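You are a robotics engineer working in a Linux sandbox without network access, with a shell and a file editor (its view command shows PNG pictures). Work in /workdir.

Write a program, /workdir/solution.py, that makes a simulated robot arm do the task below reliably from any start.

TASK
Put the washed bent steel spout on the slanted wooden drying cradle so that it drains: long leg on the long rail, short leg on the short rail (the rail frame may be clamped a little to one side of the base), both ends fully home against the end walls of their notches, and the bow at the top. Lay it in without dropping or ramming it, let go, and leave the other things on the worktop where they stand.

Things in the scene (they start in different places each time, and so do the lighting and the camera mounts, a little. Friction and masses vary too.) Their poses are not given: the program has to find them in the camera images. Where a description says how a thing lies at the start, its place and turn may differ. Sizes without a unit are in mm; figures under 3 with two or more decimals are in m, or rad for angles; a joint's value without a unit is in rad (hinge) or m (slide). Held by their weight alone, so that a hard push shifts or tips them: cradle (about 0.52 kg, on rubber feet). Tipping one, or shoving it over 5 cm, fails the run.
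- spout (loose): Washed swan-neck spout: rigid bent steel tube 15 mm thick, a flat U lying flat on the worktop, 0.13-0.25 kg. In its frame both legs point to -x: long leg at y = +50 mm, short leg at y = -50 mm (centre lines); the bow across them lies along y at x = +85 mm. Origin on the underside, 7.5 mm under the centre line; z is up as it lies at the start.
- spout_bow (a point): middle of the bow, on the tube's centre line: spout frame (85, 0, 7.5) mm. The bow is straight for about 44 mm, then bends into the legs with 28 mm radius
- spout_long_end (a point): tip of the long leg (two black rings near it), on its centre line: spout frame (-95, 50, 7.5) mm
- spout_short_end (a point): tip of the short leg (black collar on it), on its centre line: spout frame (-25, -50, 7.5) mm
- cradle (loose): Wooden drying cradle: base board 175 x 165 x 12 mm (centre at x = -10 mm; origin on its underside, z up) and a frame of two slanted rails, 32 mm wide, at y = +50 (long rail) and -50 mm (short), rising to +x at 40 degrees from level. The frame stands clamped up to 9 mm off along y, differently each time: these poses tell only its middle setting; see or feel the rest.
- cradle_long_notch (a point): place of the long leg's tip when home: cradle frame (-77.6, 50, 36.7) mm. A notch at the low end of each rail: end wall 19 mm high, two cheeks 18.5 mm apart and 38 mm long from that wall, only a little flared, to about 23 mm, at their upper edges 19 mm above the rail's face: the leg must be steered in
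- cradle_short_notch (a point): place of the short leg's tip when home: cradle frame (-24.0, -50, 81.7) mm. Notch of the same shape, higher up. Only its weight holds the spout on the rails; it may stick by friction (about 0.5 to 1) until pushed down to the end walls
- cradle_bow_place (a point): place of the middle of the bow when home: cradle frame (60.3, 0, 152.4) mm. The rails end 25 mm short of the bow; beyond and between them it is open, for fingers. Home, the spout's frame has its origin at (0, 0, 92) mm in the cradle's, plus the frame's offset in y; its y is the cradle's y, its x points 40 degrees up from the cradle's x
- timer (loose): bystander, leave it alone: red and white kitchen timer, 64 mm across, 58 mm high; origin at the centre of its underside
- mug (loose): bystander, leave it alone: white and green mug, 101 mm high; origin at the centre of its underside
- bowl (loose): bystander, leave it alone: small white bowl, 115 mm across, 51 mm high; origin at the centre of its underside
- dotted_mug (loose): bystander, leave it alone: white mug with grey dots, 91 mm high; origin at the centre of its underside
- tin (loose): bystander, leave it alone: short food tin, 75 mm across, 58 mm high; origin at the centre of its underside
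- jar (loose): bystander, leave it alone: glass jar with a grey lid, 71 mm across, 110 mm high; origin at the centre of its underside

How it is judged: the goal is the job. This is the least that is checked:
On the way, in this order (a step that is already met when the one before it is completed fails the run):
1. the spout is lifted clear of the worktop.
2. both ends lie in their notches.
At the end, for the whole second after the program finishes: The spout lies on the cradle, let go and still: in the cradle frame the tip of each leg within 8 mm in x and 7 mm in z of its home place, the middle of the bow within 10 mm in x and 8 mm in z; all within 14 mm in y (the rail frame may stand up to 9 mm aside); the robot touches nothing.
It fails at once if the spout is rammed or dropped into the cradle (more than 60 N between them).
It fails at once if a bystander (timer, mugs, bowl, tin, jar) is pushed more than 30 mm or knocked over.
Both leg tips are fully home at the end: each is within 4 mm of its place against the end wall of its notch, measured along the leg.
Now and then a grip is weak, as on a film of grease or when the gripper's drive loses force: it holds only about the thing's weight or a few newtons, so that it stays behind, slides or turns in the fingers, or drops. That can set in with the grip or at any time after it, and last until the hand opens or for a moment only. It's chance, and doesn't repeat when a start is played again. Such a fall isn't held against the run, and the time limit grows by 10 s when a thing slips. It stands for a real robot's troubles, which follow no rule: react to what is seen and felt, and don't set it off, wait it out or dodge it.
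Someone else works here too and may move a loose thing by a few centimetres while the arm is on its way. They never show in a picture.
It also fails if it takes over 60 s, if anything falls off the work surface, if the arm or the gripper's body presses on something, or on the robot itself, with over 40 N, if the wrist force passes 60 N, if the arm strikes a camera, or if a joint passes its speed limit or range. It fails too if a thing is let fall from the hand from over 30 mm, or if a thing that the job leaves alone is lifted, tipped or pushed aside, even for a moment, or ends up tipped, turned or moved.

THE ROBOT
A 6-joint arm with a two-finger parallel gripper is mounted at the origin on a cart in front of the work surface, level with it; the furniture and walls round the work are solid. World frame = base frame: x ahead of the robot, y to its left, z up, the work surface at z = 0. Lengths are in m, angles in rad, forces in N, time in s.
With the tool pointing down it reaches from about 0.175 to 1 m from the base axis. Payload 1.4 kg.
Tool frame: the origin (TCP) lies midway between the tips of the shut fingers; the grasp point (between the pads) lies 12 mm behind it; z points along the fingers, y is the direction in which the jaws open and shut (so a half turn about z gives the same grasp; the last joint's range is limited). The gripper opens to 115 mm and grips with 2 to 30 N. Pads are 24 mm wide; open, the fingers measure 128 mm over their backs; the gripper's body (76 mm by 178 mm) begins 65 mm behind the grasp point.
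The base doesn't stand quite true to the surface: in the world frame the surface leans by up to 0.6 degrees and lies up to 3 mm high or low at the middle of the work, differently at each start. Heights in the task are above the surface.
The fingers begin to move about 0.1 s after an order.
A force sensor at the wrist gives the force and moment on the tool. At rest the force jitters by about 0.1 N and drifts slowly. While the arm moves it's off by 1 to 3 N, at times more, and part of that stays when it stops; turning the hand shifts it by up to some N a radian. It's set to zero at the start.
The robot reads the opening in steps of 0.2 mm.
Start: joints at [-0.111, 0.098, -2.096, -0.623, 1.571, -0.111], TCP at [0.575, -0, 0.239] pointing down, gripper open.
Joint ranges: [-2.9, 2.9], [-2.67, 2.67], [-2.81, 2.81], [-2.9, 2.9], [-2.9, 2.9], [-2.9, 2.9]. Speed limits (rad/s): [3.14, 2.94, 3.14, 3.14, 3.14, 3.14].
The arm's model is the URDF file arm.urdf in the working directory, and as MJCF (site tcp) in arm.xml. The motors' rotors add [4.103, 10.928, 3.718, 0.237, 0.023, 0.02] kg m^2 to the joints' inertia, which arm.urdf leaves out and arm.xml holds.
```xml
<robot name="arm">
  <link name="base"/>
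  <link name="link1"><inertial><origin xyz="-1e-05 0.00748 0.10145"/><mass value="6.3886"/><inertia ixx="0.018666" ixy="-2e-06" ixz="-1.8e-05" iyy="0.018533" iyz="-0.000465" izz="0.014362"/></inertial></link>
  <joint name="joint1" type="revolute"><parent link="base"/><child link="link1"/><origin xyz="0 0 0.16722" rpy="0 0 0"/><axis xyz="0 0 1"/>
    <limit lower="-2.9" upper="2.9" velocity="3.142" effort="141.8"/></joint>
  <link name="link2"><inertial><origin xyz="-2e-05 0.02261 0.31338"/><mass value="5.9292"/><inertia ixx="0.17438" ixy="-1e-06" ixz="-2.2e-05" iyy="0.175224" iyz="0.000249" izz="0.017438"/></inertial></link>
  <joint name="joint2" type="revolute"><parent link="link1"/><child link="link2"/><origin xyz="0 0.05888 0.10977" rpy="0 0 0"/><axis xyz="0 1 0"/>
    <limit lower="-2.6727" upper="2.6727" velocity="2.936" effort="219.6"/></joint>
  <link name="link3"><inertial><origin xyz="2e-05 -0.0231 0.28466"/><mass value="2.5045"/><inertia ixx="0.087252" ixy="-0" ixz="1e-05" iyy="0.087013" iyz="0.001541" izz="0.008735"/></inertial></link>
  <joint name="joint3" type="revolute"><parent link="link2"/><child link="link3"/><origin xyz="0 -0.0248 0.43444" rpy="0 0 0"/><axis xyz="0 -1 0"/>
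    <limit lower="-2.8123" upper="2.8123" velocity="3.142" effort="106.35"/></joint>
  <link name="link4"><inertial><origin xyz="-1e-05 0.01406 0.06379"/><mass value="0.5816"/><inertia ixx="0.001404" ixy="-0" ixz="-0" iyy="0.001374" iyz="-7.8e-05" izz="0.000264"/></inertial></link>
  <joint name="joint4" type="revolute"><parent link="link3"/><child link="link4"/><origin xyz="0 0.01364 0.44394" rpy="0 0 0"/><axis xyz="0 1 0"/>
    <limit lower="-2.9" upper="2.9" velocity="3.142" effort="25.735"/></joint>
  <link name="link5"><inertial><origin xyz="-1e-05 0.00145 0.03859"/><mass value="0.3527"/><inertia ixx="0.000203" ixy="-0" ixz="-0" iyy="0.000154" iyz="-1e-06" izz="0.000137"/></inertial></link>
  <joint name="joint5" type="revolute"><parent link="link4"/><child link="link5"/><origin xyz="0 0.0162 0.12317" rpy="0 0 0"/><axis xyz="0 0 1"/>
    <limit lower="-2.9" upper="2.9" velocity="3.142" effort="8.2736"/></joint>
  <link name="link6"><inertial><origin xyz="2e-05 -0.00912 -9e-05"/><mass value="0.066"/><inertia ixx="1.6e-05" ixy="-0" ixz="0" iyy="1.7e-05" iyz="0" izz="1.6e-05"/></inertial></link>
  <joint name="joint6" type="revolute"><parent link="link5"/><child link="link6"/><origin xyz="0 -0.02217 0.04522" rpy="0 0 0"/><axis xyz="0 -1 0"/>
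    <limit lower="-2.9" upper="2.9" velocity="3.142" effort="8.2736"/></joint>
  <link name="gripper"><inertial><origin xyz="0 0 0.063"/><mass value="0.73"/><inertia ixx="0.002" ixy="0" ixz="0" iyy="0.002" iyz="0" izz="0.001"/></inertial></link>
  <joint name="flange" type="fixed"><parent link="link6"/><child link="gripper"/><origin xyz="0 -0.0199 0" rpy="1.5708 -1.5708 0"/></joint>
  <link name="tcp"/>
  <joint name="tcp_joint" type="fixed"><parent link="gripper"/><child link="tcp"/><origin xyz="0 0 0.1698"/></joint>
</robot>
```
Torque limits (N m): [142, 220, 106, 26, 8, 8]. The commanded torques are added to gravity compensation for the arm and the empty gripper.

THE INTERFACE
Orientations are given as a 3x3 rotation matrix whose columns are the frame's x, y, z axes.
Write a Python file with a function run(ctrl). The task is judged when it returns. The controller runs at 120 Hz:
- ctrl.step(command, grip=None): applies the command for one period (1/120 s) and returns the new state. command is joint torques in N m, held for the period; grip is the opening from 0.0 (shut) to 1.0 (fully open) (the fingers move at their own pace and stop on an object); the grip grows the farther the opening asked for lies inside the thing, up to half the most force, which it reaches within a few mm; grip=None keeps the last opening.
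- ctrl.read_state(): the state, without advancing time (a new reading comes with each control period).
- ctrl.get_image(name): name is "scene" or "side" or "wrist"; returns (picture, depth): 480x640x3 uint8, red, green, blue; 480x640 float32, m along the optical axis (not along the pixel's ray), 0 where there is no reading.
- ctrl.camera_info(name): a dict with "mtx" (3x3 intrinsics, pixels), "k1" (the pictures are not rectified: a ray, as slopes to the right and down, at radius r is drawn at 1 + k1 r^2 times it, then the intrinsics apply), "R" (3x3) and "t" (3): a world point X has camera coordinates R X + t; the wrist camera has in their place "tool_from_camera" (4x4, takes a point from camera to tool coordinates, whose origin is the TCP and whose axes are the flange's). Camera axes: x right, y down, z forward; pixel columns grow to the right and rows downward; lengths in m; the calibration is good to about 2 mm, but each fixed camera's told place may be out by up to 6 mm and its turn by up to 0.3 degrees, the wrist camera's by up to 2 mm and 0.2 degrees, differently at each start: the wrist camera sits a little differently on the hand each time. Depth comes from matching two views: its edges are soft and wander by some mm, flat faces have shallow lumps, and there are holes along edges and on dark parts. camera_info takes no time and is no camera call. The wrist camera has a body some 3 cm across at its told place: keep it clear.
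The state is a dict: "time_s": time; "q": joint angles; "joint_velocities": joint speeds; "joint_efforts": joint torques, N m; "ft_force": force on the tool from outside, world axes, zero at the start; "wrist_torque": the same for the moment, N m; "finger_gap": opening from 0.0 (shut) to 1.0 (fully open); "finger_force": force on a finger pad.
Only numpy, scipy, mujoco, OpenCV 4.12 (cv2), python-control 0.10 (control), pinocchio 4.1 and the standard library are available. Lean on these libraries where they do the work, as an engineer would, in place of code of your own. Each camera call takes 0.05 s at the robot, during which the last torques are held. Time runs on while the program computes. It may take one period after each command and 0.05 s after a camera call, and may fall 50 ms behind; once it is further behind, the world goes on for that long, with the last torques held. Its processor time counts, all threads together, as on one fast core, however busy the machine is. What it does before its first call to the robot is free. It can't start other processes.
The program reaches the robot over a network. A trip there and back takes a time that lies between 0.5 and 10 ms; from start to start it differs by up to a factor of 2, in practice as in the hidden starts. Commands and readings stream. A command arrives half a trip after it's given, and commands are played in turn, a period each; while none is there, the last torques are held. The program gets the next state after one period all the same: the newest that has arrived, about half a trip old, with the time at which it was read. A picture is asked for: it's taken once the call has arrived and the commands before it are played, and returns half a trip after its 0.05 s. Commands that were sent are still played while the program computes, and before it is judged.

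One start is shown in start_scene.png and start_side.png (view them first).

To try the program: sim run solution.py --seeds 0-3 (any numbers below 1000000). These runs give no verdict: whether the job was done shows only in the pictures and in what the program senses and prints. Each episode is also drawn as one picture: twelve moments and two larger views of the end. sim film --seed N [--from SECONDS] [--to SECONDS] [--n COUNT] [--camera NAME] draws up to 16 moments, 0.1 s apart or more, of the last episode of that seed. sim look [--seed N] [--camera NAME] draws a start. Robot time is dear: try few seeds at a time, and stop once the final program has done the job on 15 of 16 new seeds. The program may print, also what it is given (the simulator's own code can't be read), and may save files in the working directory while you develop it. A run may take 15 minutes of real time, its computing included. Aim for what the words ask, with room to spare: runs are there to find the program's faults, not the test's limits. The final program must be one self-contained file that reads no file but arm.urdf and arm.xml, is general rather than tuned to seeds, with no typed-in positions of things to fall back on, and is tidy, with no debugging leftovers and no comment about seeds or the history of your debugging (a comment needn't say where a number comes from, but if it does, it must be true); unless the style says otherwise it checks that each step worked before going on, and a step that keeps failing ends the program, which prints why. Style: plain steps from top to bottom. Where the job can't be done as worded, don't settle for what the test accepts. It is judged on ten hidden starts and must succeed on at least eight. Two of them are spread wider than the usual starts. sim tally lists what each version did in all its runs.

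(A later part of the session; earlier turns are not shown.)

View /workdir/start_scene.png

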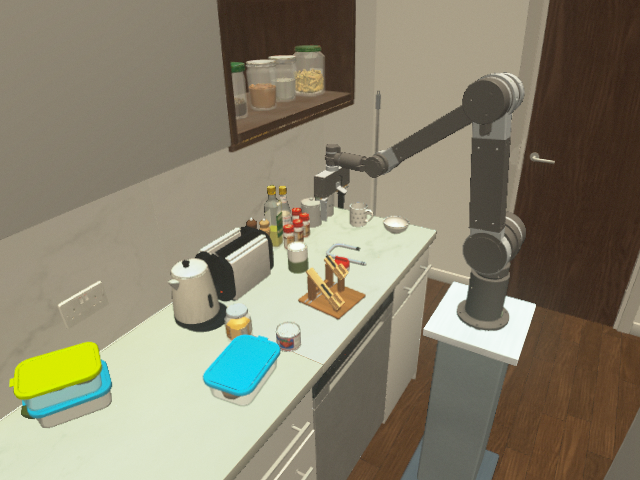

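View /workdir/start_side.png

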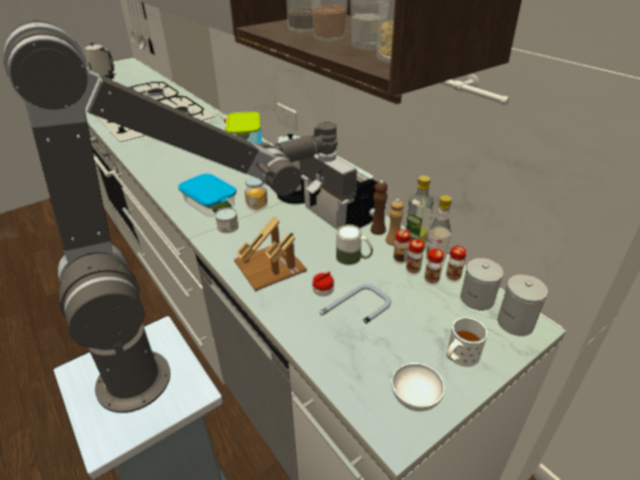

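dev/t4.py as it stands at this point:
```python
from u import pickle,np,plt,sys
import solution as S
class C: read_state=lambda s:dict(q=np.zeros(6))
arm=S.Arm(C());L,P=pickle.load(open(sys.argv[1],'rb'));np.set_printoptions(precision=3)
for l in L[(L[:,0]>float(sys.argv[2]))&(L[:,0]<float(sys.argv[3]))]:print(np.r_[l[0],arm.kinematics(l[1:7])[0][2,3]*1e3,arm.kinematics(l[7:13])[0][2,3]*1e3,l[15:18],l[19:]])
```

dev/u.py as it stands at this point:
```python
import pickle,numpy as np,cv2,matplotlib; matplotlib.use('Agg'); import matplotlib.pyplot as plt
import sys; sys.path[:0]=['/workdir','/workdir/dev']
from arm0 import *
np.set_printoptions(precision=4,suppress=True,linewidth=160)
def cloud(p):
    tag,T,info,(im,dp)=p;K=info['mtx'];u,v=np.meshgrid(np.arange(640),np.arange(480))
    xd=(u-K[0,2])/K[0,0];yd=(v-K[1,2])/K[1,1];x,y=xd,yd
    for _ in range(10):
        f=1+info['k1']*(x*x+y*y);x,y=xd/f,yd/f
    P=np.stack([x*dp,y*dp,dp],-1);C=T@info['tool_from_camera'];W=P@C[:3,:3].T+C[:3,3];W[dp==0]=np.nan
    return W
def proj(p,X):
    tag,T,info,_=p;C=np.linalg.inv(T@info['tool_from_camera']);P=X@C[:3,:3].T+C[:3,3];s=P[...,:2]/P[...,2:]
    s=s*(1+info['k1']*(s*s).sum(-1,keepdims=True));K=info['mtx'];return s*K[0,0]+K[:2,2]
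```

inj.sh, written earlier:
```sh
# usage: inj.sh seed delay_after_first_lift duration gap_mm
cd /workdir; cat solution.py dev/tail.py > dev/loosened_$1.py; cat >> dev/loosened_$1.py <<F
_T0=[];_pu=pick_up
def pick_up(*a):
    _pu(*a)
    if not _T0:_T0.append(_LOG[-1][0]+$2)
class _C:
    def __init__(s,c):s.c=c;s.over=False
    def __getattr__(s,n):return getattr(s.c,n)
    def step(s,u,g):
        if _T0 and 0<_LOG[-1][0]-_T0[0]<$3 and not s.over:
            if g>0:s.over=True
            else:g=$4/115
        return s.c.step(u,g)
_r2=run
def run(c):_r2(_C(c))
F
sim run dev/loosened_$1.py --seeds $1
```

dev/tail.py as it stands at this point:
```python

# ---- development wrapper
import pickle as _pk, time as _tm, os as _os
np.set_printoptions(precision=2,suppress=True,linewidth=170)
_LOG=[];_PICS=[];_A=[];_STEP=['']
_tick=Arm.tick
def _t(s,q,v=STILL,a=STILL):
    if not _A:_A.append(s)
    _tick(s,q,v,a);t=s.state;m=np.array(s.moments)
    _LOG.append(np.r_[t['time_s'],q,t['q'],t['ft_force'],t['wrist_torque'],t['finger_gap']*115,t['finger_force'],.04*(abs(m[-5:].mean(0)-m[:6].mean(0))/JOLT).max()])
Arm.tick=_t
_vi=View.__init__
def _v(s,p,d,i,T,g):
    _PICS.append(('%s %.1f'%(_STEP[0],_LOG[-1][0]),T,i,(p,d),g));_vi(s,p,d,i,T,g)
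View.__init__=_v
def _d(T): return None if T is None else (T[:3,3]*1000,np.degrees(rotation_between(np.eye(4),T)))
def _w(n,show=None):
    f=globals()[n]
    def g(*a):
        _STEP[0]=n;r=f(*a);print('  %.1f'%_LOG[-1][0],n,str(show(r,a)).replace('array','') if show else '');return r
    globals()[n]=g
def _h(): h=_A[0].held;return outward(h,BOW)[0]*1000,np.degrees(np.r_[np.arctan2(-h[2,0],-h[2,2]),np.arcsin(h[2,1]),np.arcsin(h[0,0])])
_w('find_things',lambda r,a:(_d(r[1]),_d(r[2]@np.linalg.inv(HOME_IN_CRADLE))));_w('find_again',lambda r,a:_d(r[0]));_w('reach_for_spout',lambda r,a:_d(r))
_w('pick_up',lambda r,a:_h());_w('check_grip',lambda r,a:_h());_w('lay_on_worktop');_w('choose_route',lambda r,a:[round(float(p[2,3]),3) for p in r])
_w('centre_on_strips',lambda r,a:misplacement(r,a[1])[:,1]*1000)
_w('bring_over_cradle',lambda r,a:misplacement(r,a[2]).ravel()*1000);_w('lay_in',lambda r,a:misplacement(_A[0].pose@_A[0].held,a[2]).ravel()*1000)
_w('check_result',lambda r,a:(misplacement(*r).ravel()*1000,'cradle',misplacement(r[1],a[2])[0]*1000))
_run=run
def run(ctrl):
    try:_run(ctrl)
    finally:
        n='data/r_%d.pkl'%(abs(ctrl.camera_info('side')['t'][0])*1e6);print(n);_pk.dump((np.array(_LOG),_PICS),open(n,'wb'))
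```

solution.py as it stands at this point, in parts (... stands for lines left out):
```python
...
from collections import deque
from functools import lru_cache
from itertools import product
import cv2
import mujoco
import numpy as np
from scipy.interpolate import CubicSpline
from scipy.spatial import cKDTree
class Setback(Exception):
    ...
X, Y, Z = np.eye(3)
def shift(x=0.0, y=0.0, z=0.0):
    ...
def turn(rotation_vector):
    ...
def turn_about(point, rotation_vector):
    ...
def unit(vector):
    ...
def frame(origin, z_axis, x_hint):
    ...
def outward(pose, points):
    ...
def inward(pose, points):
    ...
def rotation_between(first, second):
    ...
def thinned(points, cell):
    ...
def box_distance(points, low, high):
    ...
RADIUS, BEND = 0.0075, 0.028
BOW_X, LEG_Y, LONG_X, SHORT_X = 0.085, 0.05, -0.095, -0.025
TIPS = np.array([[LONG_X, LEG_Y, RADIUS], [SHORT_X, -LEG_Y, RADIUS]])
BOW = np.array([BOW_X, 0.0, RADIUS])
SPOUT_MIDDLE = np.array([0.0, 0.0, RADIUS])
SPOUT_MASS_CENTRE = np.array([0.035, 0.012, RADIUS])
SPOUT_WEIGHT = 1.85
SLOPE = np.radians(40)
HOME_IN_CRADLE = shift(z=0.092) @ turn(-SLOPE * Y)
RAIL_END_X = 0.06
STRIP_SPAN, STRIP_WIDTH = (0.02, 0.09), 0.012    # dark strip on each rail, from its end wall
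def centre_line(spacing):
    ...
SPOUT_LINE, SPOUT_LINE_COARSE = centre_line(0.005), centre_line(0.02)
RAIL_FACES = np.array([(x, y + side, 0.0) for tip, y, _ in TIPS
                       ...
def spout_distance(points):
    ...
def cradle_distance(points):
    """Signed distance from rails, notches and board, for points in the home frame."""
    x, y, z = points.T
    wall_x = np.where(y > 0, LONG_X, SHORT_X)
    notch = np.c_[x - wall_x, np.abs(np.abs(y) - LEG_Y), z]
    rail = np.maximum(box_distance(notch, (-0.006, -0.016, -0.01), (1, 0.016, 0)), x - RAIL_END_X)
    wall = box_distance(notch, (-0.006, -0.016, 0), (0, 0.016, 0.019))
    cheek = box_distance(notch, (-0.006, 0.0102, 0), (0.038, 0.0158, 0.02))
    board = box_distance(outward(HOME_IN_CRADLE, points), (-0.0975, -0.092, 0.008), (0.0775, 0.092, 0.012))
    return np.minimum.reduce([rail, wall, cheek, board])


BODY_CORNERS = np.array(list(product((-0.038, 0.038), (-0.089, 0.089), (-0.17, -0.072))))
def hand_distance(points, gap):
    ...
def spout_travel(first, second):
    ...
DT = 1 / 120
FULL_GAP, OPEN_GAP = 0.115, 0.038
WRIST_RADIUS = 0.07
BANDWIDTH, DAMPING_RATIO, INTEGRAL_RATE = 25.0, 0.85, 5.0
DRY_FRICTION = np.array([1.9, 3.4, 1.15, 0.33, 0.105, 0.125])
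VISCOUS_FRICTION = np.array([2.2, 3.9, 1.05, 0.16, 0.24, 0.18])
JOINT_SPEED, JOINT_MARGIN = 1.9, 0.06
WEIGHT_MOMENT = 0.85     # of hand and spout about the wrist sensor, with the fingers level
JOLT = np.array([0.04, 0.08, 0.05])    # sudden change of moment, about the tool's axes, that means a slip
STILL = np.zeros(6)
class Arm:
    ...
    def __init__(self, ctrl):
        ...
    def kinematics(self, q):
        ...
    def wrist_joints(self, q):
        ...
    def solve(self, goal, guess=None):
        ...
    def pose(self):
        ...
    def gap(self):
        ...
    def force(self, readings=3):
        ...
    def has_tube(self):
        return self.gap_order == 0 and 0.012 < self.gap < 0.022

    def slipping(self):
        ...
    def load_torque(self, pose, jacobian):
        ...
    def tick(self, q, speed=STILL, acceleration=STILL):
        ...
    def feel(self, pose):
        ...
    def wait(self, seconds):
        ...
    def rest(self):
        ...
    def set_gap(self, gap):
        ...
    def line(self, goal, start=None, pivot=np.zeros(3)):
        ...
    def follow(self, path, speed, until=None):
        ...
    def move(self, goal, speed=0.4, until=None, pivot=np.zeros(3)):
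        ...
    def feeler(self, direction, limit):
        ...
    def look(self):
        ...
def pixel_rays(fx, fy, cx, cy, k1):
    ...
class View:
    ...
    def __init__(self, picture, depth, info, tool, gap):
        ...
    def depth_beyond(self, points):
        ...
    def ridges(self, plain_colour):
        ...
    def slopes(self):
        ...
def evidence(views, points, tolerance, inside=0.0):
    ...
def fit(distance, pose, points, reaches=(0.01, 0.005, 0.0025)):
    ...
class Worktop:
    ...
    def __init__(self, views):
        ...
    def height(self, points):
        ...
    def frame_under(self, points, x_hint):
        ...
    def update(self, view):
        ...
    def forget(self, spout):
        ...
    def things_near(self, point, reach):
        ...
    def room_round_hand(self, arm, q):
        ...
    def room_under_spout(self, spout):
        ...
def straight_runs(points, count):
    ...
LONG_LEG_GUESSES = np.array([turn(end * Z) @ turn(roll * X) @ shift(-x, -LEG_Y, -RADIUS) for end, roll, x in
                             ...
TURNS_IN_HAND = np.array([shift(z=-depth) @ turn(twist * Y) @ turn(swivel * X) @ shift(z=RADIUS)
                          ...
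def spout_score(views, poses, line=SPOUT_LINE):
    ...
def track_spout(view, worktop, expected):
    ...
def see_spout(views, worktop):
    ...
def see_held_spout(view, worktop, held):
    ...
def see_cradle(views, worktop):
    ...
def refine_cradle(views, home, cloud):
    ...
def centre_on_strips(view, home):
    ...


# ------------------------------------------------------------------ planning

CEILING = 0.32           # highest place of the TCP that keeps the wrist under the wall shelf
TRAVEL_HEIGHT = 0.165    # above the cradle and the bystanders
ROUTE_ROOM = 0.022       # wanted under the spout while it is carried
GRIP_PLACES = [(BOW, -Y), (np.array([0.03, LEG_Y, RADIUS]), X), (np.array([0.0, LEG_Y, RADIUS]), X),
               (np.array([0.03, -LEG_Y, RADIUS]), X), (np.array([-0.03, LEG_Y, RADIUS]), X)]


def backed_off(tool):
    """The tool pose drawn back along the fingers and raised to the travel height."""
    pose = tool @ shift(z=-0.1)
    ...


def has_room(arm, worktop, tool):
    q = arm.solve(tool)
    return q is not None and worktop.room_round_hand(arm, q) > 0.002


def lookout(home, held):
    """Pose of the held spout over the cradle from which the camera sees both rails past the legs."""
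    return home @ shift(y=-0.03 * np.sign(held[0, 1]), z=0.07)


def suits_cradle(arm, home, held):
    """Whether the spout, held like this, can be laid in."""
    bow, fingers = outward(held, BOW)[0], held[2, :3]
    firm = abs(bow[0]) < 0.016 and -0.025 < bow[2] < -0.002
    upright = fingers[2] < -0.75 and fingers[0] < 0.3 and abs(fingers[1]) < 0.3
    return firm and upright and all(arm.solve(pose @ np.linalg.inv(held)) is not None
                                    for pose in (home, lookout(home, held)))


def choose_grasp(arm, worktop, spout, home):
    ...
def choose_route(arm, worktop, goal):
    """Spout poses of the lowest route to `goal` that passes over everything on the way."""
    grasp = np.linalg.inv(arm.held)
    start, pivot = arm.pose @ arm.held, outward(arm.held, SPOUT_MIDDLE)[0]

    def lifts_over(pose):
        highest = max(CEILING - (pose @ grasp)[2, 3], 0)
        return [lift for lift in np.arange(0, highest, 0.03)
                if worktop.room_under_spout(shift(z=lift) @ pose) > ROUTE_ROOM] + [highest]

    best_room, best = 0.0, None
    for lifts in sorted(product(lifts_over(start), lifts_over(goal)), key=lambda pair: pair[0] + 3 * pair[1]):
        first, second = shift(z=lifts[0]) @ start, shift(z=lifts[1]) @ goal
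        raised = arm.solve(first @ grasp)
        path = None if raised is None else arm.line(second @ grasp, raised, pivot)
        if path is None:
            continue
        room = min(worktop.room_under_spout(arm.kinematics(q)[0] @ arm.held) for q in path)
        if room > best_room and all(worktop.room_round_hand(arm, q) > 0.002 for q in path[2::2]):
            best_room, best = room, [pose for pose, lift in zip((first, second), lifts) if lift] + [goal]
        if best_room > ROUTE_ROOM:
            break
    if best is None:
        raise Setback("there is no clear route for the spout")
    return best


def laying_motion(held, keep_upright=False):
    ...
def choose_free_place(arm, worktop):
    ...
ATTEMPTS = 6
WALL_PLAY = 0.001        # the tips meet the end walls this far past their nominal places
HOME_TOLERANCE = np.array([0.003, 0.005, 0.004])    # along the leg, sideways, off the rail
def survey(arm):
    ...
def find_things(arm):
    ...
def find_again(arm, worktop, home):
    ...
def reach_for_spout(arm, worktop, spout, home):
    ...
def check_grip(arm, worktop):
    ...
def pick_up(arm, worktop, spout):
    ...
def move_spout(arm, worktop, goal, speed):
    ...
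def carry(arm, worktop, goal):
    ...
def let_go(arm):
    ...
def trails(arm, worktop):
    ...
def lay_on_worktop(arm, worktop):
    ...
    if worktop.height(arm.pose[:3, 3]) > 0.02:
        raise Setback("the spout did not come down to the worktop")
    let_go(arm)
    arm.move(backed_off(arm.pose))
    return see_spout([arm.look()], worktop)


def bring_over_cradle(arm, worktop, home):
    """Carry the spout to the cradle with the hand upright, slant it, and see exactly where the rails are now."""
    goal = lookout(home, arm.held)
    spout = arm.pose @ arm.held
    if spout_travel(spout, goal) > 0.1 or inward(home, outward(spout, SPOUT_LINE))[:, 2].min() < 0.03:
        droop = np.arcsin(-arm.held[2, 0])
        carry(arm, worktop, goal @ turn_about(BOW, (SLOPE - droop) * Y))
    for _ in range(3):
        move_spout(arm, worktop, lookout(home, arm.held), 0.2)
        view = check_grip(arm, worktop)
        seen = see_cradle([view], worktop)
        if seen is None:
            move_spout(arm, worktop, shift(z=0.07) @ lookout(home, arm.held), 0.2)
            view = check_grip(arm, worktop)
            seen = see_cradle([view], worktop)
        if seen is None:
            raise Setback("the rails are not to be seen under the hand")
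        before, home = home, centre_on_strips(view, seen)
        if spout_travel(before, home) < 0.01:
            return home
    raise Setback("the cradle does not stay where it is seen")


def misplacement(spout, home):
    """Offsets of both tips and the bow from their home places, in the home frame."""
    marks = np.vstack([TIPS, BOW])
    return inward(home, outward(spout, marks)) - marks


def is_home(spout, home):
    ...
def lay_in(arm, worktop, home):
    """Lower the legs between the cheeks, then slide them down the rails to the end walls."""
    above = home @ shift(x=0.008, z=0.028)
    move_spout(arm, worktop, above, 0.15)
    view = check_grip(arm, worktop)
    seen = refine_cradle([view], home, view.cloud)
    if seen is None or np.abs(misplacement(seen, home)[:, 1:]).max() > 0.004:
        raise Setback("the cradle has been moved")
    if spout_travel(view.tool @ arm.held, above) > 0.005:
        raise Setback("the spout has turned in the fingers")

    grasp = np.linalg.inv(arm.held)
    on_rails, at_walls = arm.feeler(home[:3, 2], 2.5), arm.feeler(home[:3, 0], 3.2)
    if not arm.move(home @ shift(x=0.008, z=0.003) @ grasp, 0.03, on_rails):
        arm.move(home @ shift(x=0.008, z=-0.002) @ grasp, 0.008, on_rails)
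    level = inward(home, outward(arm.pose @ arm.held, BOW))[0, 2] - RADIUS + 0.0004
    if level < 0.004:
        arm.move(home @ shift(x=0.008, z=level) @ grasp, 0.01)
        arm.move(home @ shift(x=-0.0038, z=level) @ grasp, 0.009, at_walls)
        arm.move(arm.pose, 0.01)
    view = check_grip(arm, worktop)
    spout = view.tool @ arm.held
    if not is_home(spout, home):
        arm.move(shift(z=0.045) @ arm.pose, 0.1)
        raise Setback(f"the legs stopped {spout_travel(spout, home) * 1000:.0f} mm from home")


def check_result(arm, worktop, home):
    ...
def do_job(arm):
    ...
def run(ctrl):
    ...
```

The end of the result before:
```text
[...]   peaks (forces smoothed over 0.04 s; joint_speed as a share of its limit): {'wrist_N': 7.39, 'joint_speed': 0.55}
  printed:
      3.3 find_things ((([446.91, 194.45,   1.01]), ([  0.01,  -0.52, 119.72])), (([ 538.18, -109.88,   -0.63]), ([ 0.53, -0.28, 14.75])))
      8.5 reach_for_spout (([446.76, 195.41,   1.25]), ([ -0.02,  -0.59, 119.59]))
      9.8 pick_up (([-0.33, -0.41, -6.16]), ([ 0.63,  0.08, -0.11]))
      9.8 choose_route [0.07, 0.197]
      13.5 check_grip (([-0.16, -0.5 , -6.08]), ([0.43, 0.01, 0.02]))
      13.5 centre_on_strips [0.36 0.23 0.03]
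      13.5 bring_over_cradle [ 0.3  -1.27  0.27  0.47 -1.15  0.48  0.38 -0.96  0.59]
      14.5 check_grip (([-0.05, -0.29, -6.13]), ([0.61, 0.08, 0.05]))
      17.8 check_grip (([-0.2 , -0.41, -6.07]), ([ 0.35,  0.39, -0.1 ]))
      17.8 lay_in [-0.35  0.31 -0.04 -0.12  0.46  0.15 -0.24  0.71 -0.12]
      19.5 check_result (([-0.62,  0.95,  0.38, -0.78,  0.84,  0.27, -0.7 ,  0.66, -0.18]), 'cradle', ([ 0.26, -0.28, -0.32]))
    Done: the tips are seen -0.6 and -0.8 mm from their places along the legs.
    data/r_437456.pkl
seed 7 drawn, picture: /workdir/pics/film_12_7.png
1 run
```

```bash
cd /workdir; python3 dev/t4.py data/r_447917.pkl 12.7 12.73;python3 dev/t4.py data/r_437456.pkl 14.4 14.43; sh dev/inj.sh 4 1.6 20 15.1;  sh dev/inj.sh 7 3.7 20 15.1
```

```text
[ 12.708 204.04  204.094  -1.839   0.126   0.459  14.678   8.834   0.002]
[ 12.717 204.04  204.079  -1.736   0.128   0.462  14.678   8.834   0.003]
[ 12.725 204.04  204.084  -1.757   0.125   0.468  14.678   8.836   0.003]
[ 14.408 174.308 174.298  -1.908  -0.18    0.517  14.678   6.688   0.002]
[ 14.417 174.308 174.3    -2.023  -0.174   0.515  14.678   6.687   0.002]
[ 14.425 174.308 174.299  -1.895  -0.169   0.513  14.678   6.685   0.003]
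seed 4: ran (13.62 s, 0.24 s of it while the program computed)
  peaks (forces smoothed over 0.04 s; joint_speed as a share of its limit): {'wrist_N': 8.31, 'joint_speed': 0.56}
  printed:
      3.3 find_things ((([ 512.01, -180.81,    2.19]), ([ 0.2 ,  0.32, 75.85])), (([626.68, 183.32,   1.64]), ([ -0.13,   0.37, -14.75])))
      7.6 reach_for_spout (([ 511.84, -181.45,    1.79]), ([ 0.11,  0.31, 75.72]))
      8.9 pick_up (([-0.23,  0.23, -4.05]), ([ 4.79,  0.04, -0.29]))
      8.9 choose_route [0.094, 0.193]
    11.2 s: the spout cannot be made out in the hand
    11.4 s: the spout cannot be made out in the hand
    11.6 s: the spout cannot be made out in the hand
    11.8 s: the spout cannot be made out in the hand
    12.0 s: the spout cannot be made out in the hand
    12.2 s: the spout cannot be made out in the hand
    Stopped: 6 attempts failed; in the last, the spout cannot be made out in the hand.
    data/r_447917.pkl
seed 4 drawn, picture: /workdir/pics/film_13_4.png
1 run
seed 7: ran (16.52 s, 0.17 s of it while the program computed)
  peaks (forces smoothed over 0.04 s; joint_speed as a share of its limit): {'wrist_N': 8.07, 'joint_speed': 0.55}
  printed:
      3.3 find_things ((([446.91, 194.45,   1.01]), ([  0.01,  -0.52, 119.72])), (([ 538.18, -109.88,   -0.63]), ([ 0.53, -0.28, 14.75])))
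      8.6 reach_for_spout (([446.75, 195.36,   1.19]), ([  0.07,  -0.61, 119.55]))
      9.8 pick_up (([-0.24, -0.37, -6.17]), ([ 0.57,  0.07, -0.05]))
      9.8 choose_route [0.07, 0.197]
      13.5 check_grip (([ 0.05, -0.31, -6.13]), ([0.38, 0.03, 0.08]))
      13.5 centre_on_strips [0.49 0.54 0.62]
      13.5 bring_over_cradle [ 0.27 -1.22  0.28  0.39 -1.13  0.43  0.33 -0.99  0.6 ]
    14.1 s: the spout cannot be made out in the hand
    14.3 s: the spout cannot be made out in the hand
    14.5 s: the spout cannot be made out in the hand
    14.7 s: the spout cannot be made out in the hand
    14.9 s: the spout cannot be made out in the hand
    15.1 s: the spout cannot be made out in the hand
    Stopped: 6 attempts failed; in the last, the spout cannot be made out in the hand.
    data/r_437456.pkl
seed 7 drawn, picture: /workdir/pics/film_14_7.png
1 run
```

```bash
cd /workdir; python3 dev/t4.py data/r_447917.pkl 10.55 11.2 | awk 'NR%3==0';python3 dev/t4.py data/r_437456.pkl 14.4 14.43; sim film --seed 4 --from 10.5 --to 11.6 --n 12 --camera side; sim film --seed 7 --from 13.5 --to 14.3 --n 8 --camera side
```

View /workdir/pics/film_13_4.png

View /workdir/pics/film_14_7.png

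```text
[ 10.575 144.257 144.266  -2.729   0.051  -0.067  14.678  14.998   0.003]
[ 10.6   146.262 146.258  -3.44    0.053  -0.067  14.678  14.998   0.001]
[ 10.625 148.267 148.269  -1.683   0.042  -0.049  14.927   3.562   0.01 ]
[ 10.65  150.272 150.285  -1.159  -0.013   0.01   14.927   0.467   0.053]
[ 10.675 152.273 152.357   1.178   0.019  -0.002  14.927   0.016   0.086]
[ 10.7   154.228 154.405  -0.345   0.047  -0.021  14.927   0.      0.065]
[ 10.725 156.073 156.301  -1.63    0.058  -0.023  15.176   0.      0.023]
[ 10.75  157.75  158.024  -1.285   0.068  -0.031  15.176   0.      0.005]
[ 10.775 159.213 159.466  -1.753   0.074  -0.021  15.176   0.      0.018]
[ 10.8   160.431 160.704  -0.255   0.08   -0.03   15.176   0.      0.018]
[ 10.825 161.39  161.674  -0.907   0.078  -0.034  15.176   0.      0.008]
[ 10.85  162.092 162.336  -0.114   0.076  -0.02   15.176   0.      0.006]
[ 10.875 162.557 162.756  -0.111   0.059  -0.013  15.176   0.      0.004]
[ 10.9   162.823 162.98    0.174   0.056  -0.013  15.176   0.      0.005]
[ 10.925 162.939 163.05   -0.24    0.046  -0.015  15.176   0.      0.014]
[ 10.95  162.967 163.055   0.158   0.028  -0.     15.176   0.      0.02 ]
[ 10.975 162.967 163.04   -0.216   0.004  -0.001  15.176   0.      0.015]
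[ 11.    162.967 163.052  -0.123   0.018   0.004  15.176   0.      0.014]
[ 11.025 162.967 163.045  -0.012   0.011  -0.001  15.176   0.      0.011]
[ 11.05  162.967 163.044   0.004   0.01   -0.     15.176   0.      0.006]
[ 11.075 162.967 163.049   0.091   0.013   0.004  15.176   0.      0.002]
[ 11.1   162.967 163.037  -0.076   0.013   0.004  15.176   0.      0.   ]
[ 11.183 162.967 163.043  -0.063   0.014   0.002  15.176   0.      0.003]
[ 14.408 198.57  198.992   0.101  -0.111   0.345  15.176   0.      0.002]
[ 14.417 198.57  199.006  -0.004  -0.114   0.358  15.176   0.      0.002]
[ 14.425 198.57  199.003   0.101  -0.118   0.348  15.176   0.      0.003]
picture: /workdir/pics/part_0_4.png
picture: /workdir/pics/part_1_7.png
```

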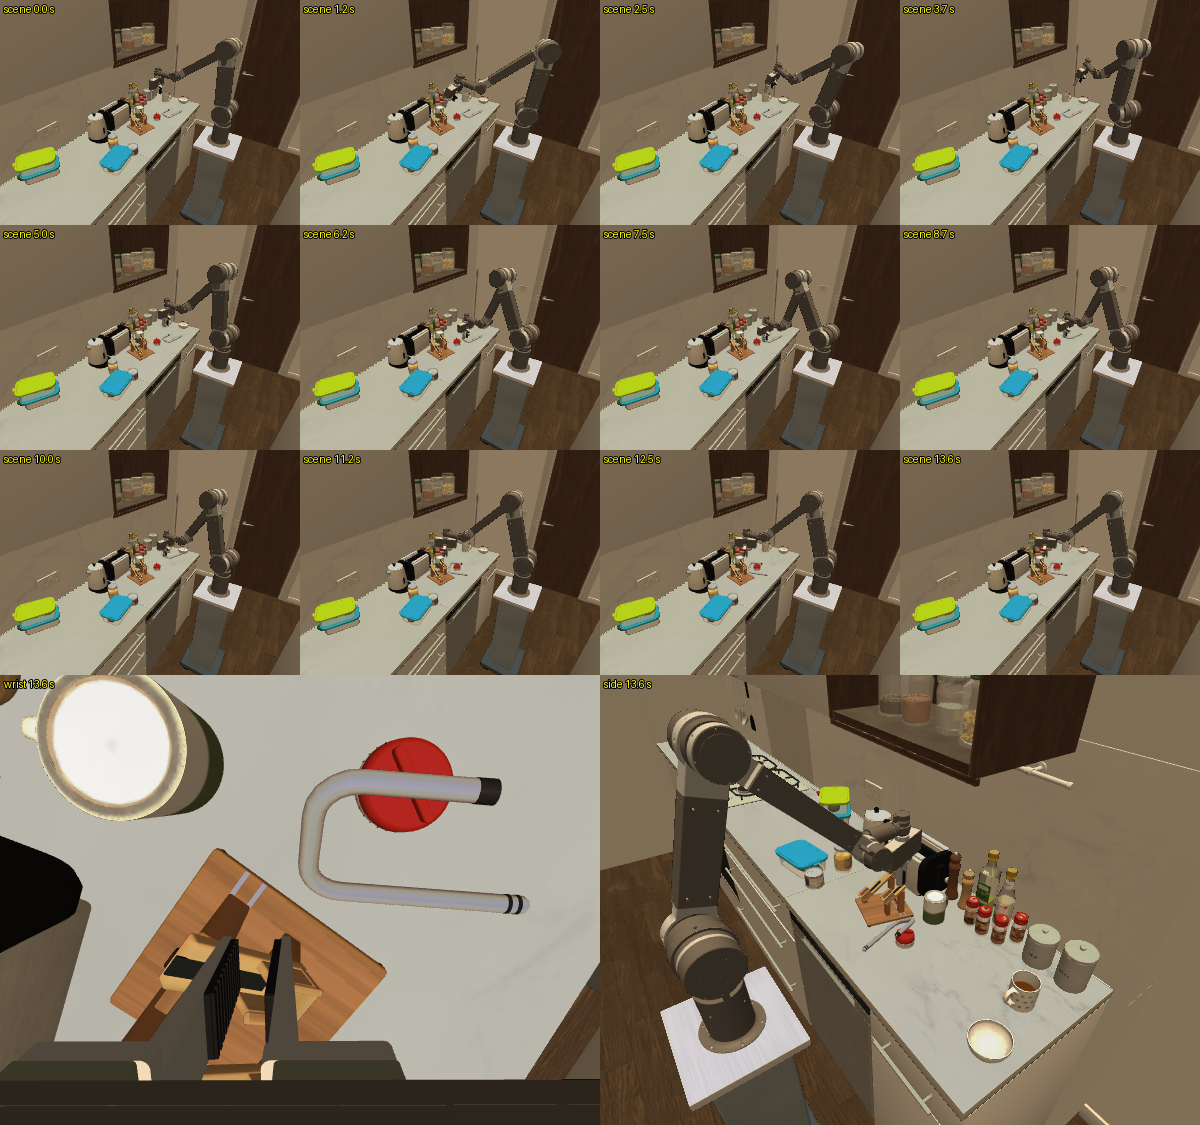

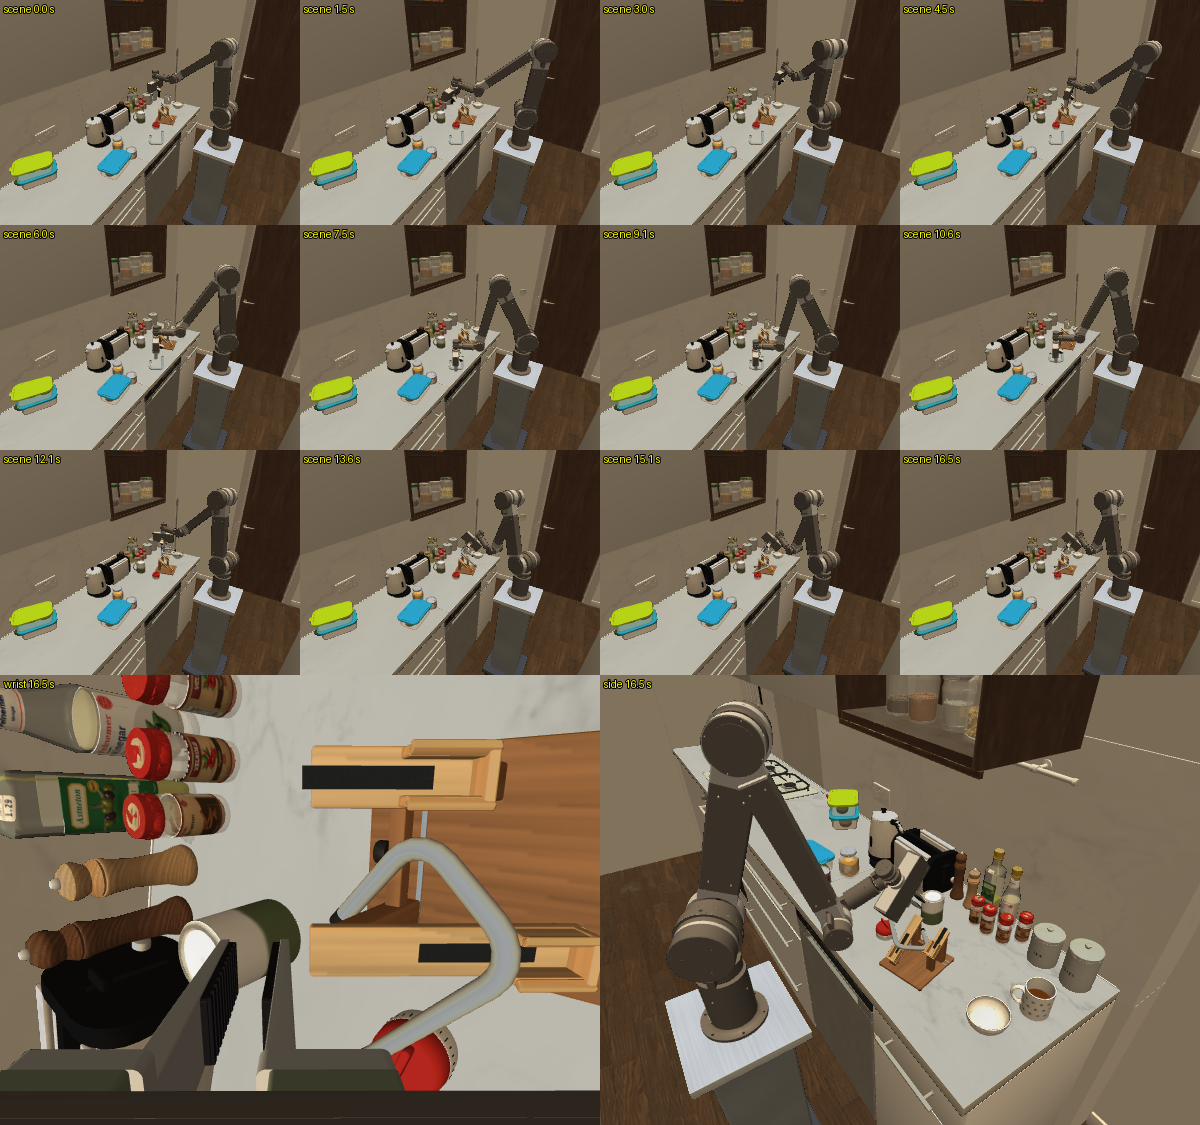

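```bash
cd /workdir; cat > dev/t6.py <<'E'
from u import pickle,np,plt,sys
import solution as S
np.set_printoptions(precision=2)
for f in (118949,429422,439768,420946,427934):
    L,P=pickle.load(open(f'data/r_{f}.pkl','rb'));V=[S.View(*p[3],p[2],p[1],p[4]) for p in P];w=S.Worktop(V[:3])
    h=S.centre_on_strips(V[-4],S.see_cradle([V[-4]],w));print(f)
    for g in (S.see_cradle([V[-3]],w),S.refine_cradle([V[-3]],h@S.shift(.002,.004,.001),V[-3].cloud),S.refine_cradle([V[-3]],h@S.shift(-.002,-.004,0),V[-3].cloud)):
        print(g is not None and (S.misplacement(g,h).ravel()*1e3,S.misplacement(S.centre_on_strips(V[-3],g),h)[:,1]*1e3))
E
python3 dev/t6.py
```

```text
118949
(array([ 0.22, -0.14, -0.42, -0.05, -0.33, -0.3 ,  0.08, -0.63, -0.5 ]), array([ 0.04, -0.08, -0.28]))
(array([ 6.47,  0.06, -0.31,  6.04, -0.23, -0.17,  6.26, -0.71, -0.35]), array([-0.05, -0.19, -0.42]))
(array([ 0.12, -0.07, -0.33, -0.22, -0.31, -0.12, -0.05, -0.67, -0.29]), array([ 0.04, -0.16, -0.47]))
429422
(array([ 0.62,  0.08, -0.48,  0.22, -0.2 , -0.25,  0.42, -0.63, -0.26]), array([ 0.22, -0.11, -0.65]))
(array([ 0.53,  0.12, -0.41,  0.36,  0.01, -0.32,  0.45, -0.18, -0.35]), array([ 0.29, -0.09, -0.7 ]))
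(array([ 0.74,  0.15, -0.55,  0.34, -0.13, -0.37,  0.54, -0.56, -0.37]), array([ 0.29, -0.06, -0.62]))
439768
(array([-0.17, -0.23,  0.47,  0.17,  0.01, -0.08, -0.  ,  0.39, -0.17]), array([-0.12,  0.11,  0.46]))
(array([ 5.9 , -0.  ,  0.42,  6.13,  0.16,  0.01,  6.01,  0.4 , -0.08]), array([-0.13,  0.12,  0.52]))
(array([-0.25, -0.06,  0.41,  0.02,  0.13,  0.03, -0.12,  0.43, -0.06]), array([-0.18,  0.12,  0.6 ]))
420946
(array([-0.05, -0.17,  0.37,  0.15, -0.03, -0.11,  0.05,  0.18, -0.33]), array([-0.01,  0.31,  0.82]))
(array([-0.99, -4.58,  0.41,  4.09, -0.83, -0.  ,  1.35,  4.8 , -0.19]), array([-0.52,  0.73,  2.59]))
(array([-0.04, -0.06,  0.44,  0.22,  0.12, -0.03,  0.09,  0.41, -0.39]), array([0.14, 0.27, 0.46]))
427934
(array([-0.56, -0.47,  0.44,  0.2 ,  0.07, -0.2 , -0.18,  0.91,  0.08]), array([-0.03,  0.3 ,  0.8 ]))
(array([ 6.13,  0.62,  0.66,  4.91, -0.22, -0.05,  5.51, -1.55, -0.05]), array([-0.02,  0.14,  0.35]))
(array([-0.51, -0.56,  0.56,  0.21, -0.04, -0.12, -0.16,  0.75,  0.01]), array([-0.21,  0.32,  1.14]))
```

```bash
cd /workdir; python3 - <<'E'
exec(open('dev/ed.py').read())
r("(-0.0975, -0.092, 0.008)","(-0.0975, -0.092, 0.012)")
r("return self.gap_order == 0 and 0.012 < self.gap < 0.022","return self.gap_order == 0 and 0.012 < self.gap < 0.022 and self.state[\"finger_force\"] > 0.2")
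between("def lookout(","def suits_cradle(","")
r("(home, lookout(home, held))","(home, home @ OVER_NOTCHES)")
r("GRIP_PLACES = ","LEAD = 0.008             # the tips go down this far short of the end walls\nOVER_NOTCHES = shift(x=LEAD, z=0.03)\nGRIP_PLACES = ")
between("def bring_over_cradle(","def misplacement(",'''def find_rails(arm, worktop):
    """See the held spout and the rails in one picture. Returns the home pose."""
    for rise in (0.06, 0):
        held = arm.held
        view = check_grip(arm, worktop)
        if spout_travel(held, arm.held) > 0.006:
            raise Setback("the spout has turned in the fingers")
        home = see_cradle([view], worktop)
        if home is not None:
            return centre_on_strips(view, home)
        move_spout(arm, worktop, shift(z=rise) @ view.tool @ arm.held, 0.2)
    raise Setback("the rails are not to be seen under the hand")


def bring_over_notches(arm, worktop, home):
    """Carry the spout to the cradle with the hand upright, then slant it and line it up with the rails."""
    if spout_travel(arm.pose @ arm.held, home @ OVER_NOTCHES) > 0.05:
        droop = np.arcsin(-arm.held[2, 0])
        carry(arm, worktop, shift(z=0.005) @ home @ OVER_NOTCHES @ turn_about(BOW, (SLOPE - droop) * Y))
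    home = find_rails(arm, worktop)
    for _ in range(3):
        move_spout(arm, worktop, home @ OVER_NOTCHES, 0.2)
        home = find_rails(arm, worktop)
        if spout_travel(arm.pose @ arm.held, home @ OVER_NOTCHES) < 0.008:
            return home
    raise Setback("the cradle does not stay where it is seen")


''')
between("    above = home @ shift(x=0.008, z=0.028)","    on_rails, at_walls",'''    grasp = np.linalg.inv(arm.held)
    arm.move(home @ shift(x=LEAD, z=0.025) @ grasp, 0.03)
    arm.wait(0.1)
''')
s=s.replace("shift(x=0.008,","shift(x=LEAD,");open('solution.py','w').write(s)
E
sed -i "s/_w('bring_over_cradle'/_w('find_rails',lambda r,a:_d(r@np.linalg.inv(HOME_IN_CRADLE)));_w('choose_grasp',lambda r,a:(r[:3,3]*1000,r[:3,2],r[:3,0]));_w('bring_over_notches'/" dev/tail.py
python3 dev/t6.py | head -8; sh dev/inj.sh 4 1.6 0.4 15.1
```

```text
118949
(array([ 0.39,  0.21, -0.42, -0.13, -0.15, -0.33,  0.13, -0.72, -0.23]), array([ 0.04, -0.17, -0.5 ]))
(array([ 0.33, -0.06, -0.28, -0.  , -0.29, -0.3 ,  0.16, -0.66, -0.3 ]), array([ 0.04, -0.18, -0.52]))
(array([ 0.29, -0.22, -0.31,  0.07, -0.38, -0.33,  0.18, -0.63, -0.32]), array([-0.06, -0.19, -0.39]))
429422
(array([ 0.49,  0.18, -0.27,  0.05, -0.13, -0.09,  0.27, -0.61, -0.45]), array([ 0.23, -0.08, -0.57]))
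(array([ 0.55,  0.34, -0.4 ,  0.03, -0.02, -0.08,  0.29, -0.59, -0.38]), array([ 0.34, -0.01, -0.57]))
(array([ 0.55,  0.31, -0.35,  0.1 , -0.  , -0.06,  0.32, -0.49, -0.3 ]), array([ 0.36, -0.06, -0.73]))
seed 4: stopped at 8.92 s: the program stopped with an error, or used up its computing time (8.92 s, 0.13 s of it while the program computed)
  peaks (forces smoothed over 0.04 s; joint_speed as a share of its limit): {'wrist_N': 7.67, 'joint_speed': 0.41}
  printed:
    Traceback (most recent call last):
      File "/workdir/dev/loosened_4.py", line 1070, in run
        def run(c):_r2(_C(c))
                   ~~~^^^^^^^
      File "/workdir/dev/loosened_4.py", line 1054, in run
        try:_run(ctrl)
            ~~~~^^^^^^
      File "/workdir/dev/loosened_4.py", line 1018, in run
        spout, home = do_job(arm)
                      ~~~~~~^^^^^
      File "/workdir/dev/loosened_4.py", line 1004, in do_job
        home = bring_over_cradle(arm, worktop, home)
               ^^^^^^^^^^^^^^^^^
    NameError: name 'bring_over_cradle' is not defined. Did you mean: 'bring_over_notches'?
      3.3 find_things ((([ 512.01, -180.81,    2.19]), ([ 0.2 ,  0.32, 75.85])), (([626.72, 183.59,   1.59]), ([ -0.13,   0.4 , -14.85])))
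      3.3 choose_grasp (([85.,  0.,  0.]), ([ 0.,  0., -1.]), ([ 0., -1.,  0.]))
      7.6 reach_for_spout (([ 511.9 , -181.3 ,    1.77]), ([ 0.11,  0.3 , 75.76]))
      8.9 pick_up (([-0.07,  0.33, -4.63]), ([ 0.53, -0.07, -0.04]))
    data/r_447917.pkl
seed 4 drawn, picture: /workdir/pics/film_15_4.png
1 run
```

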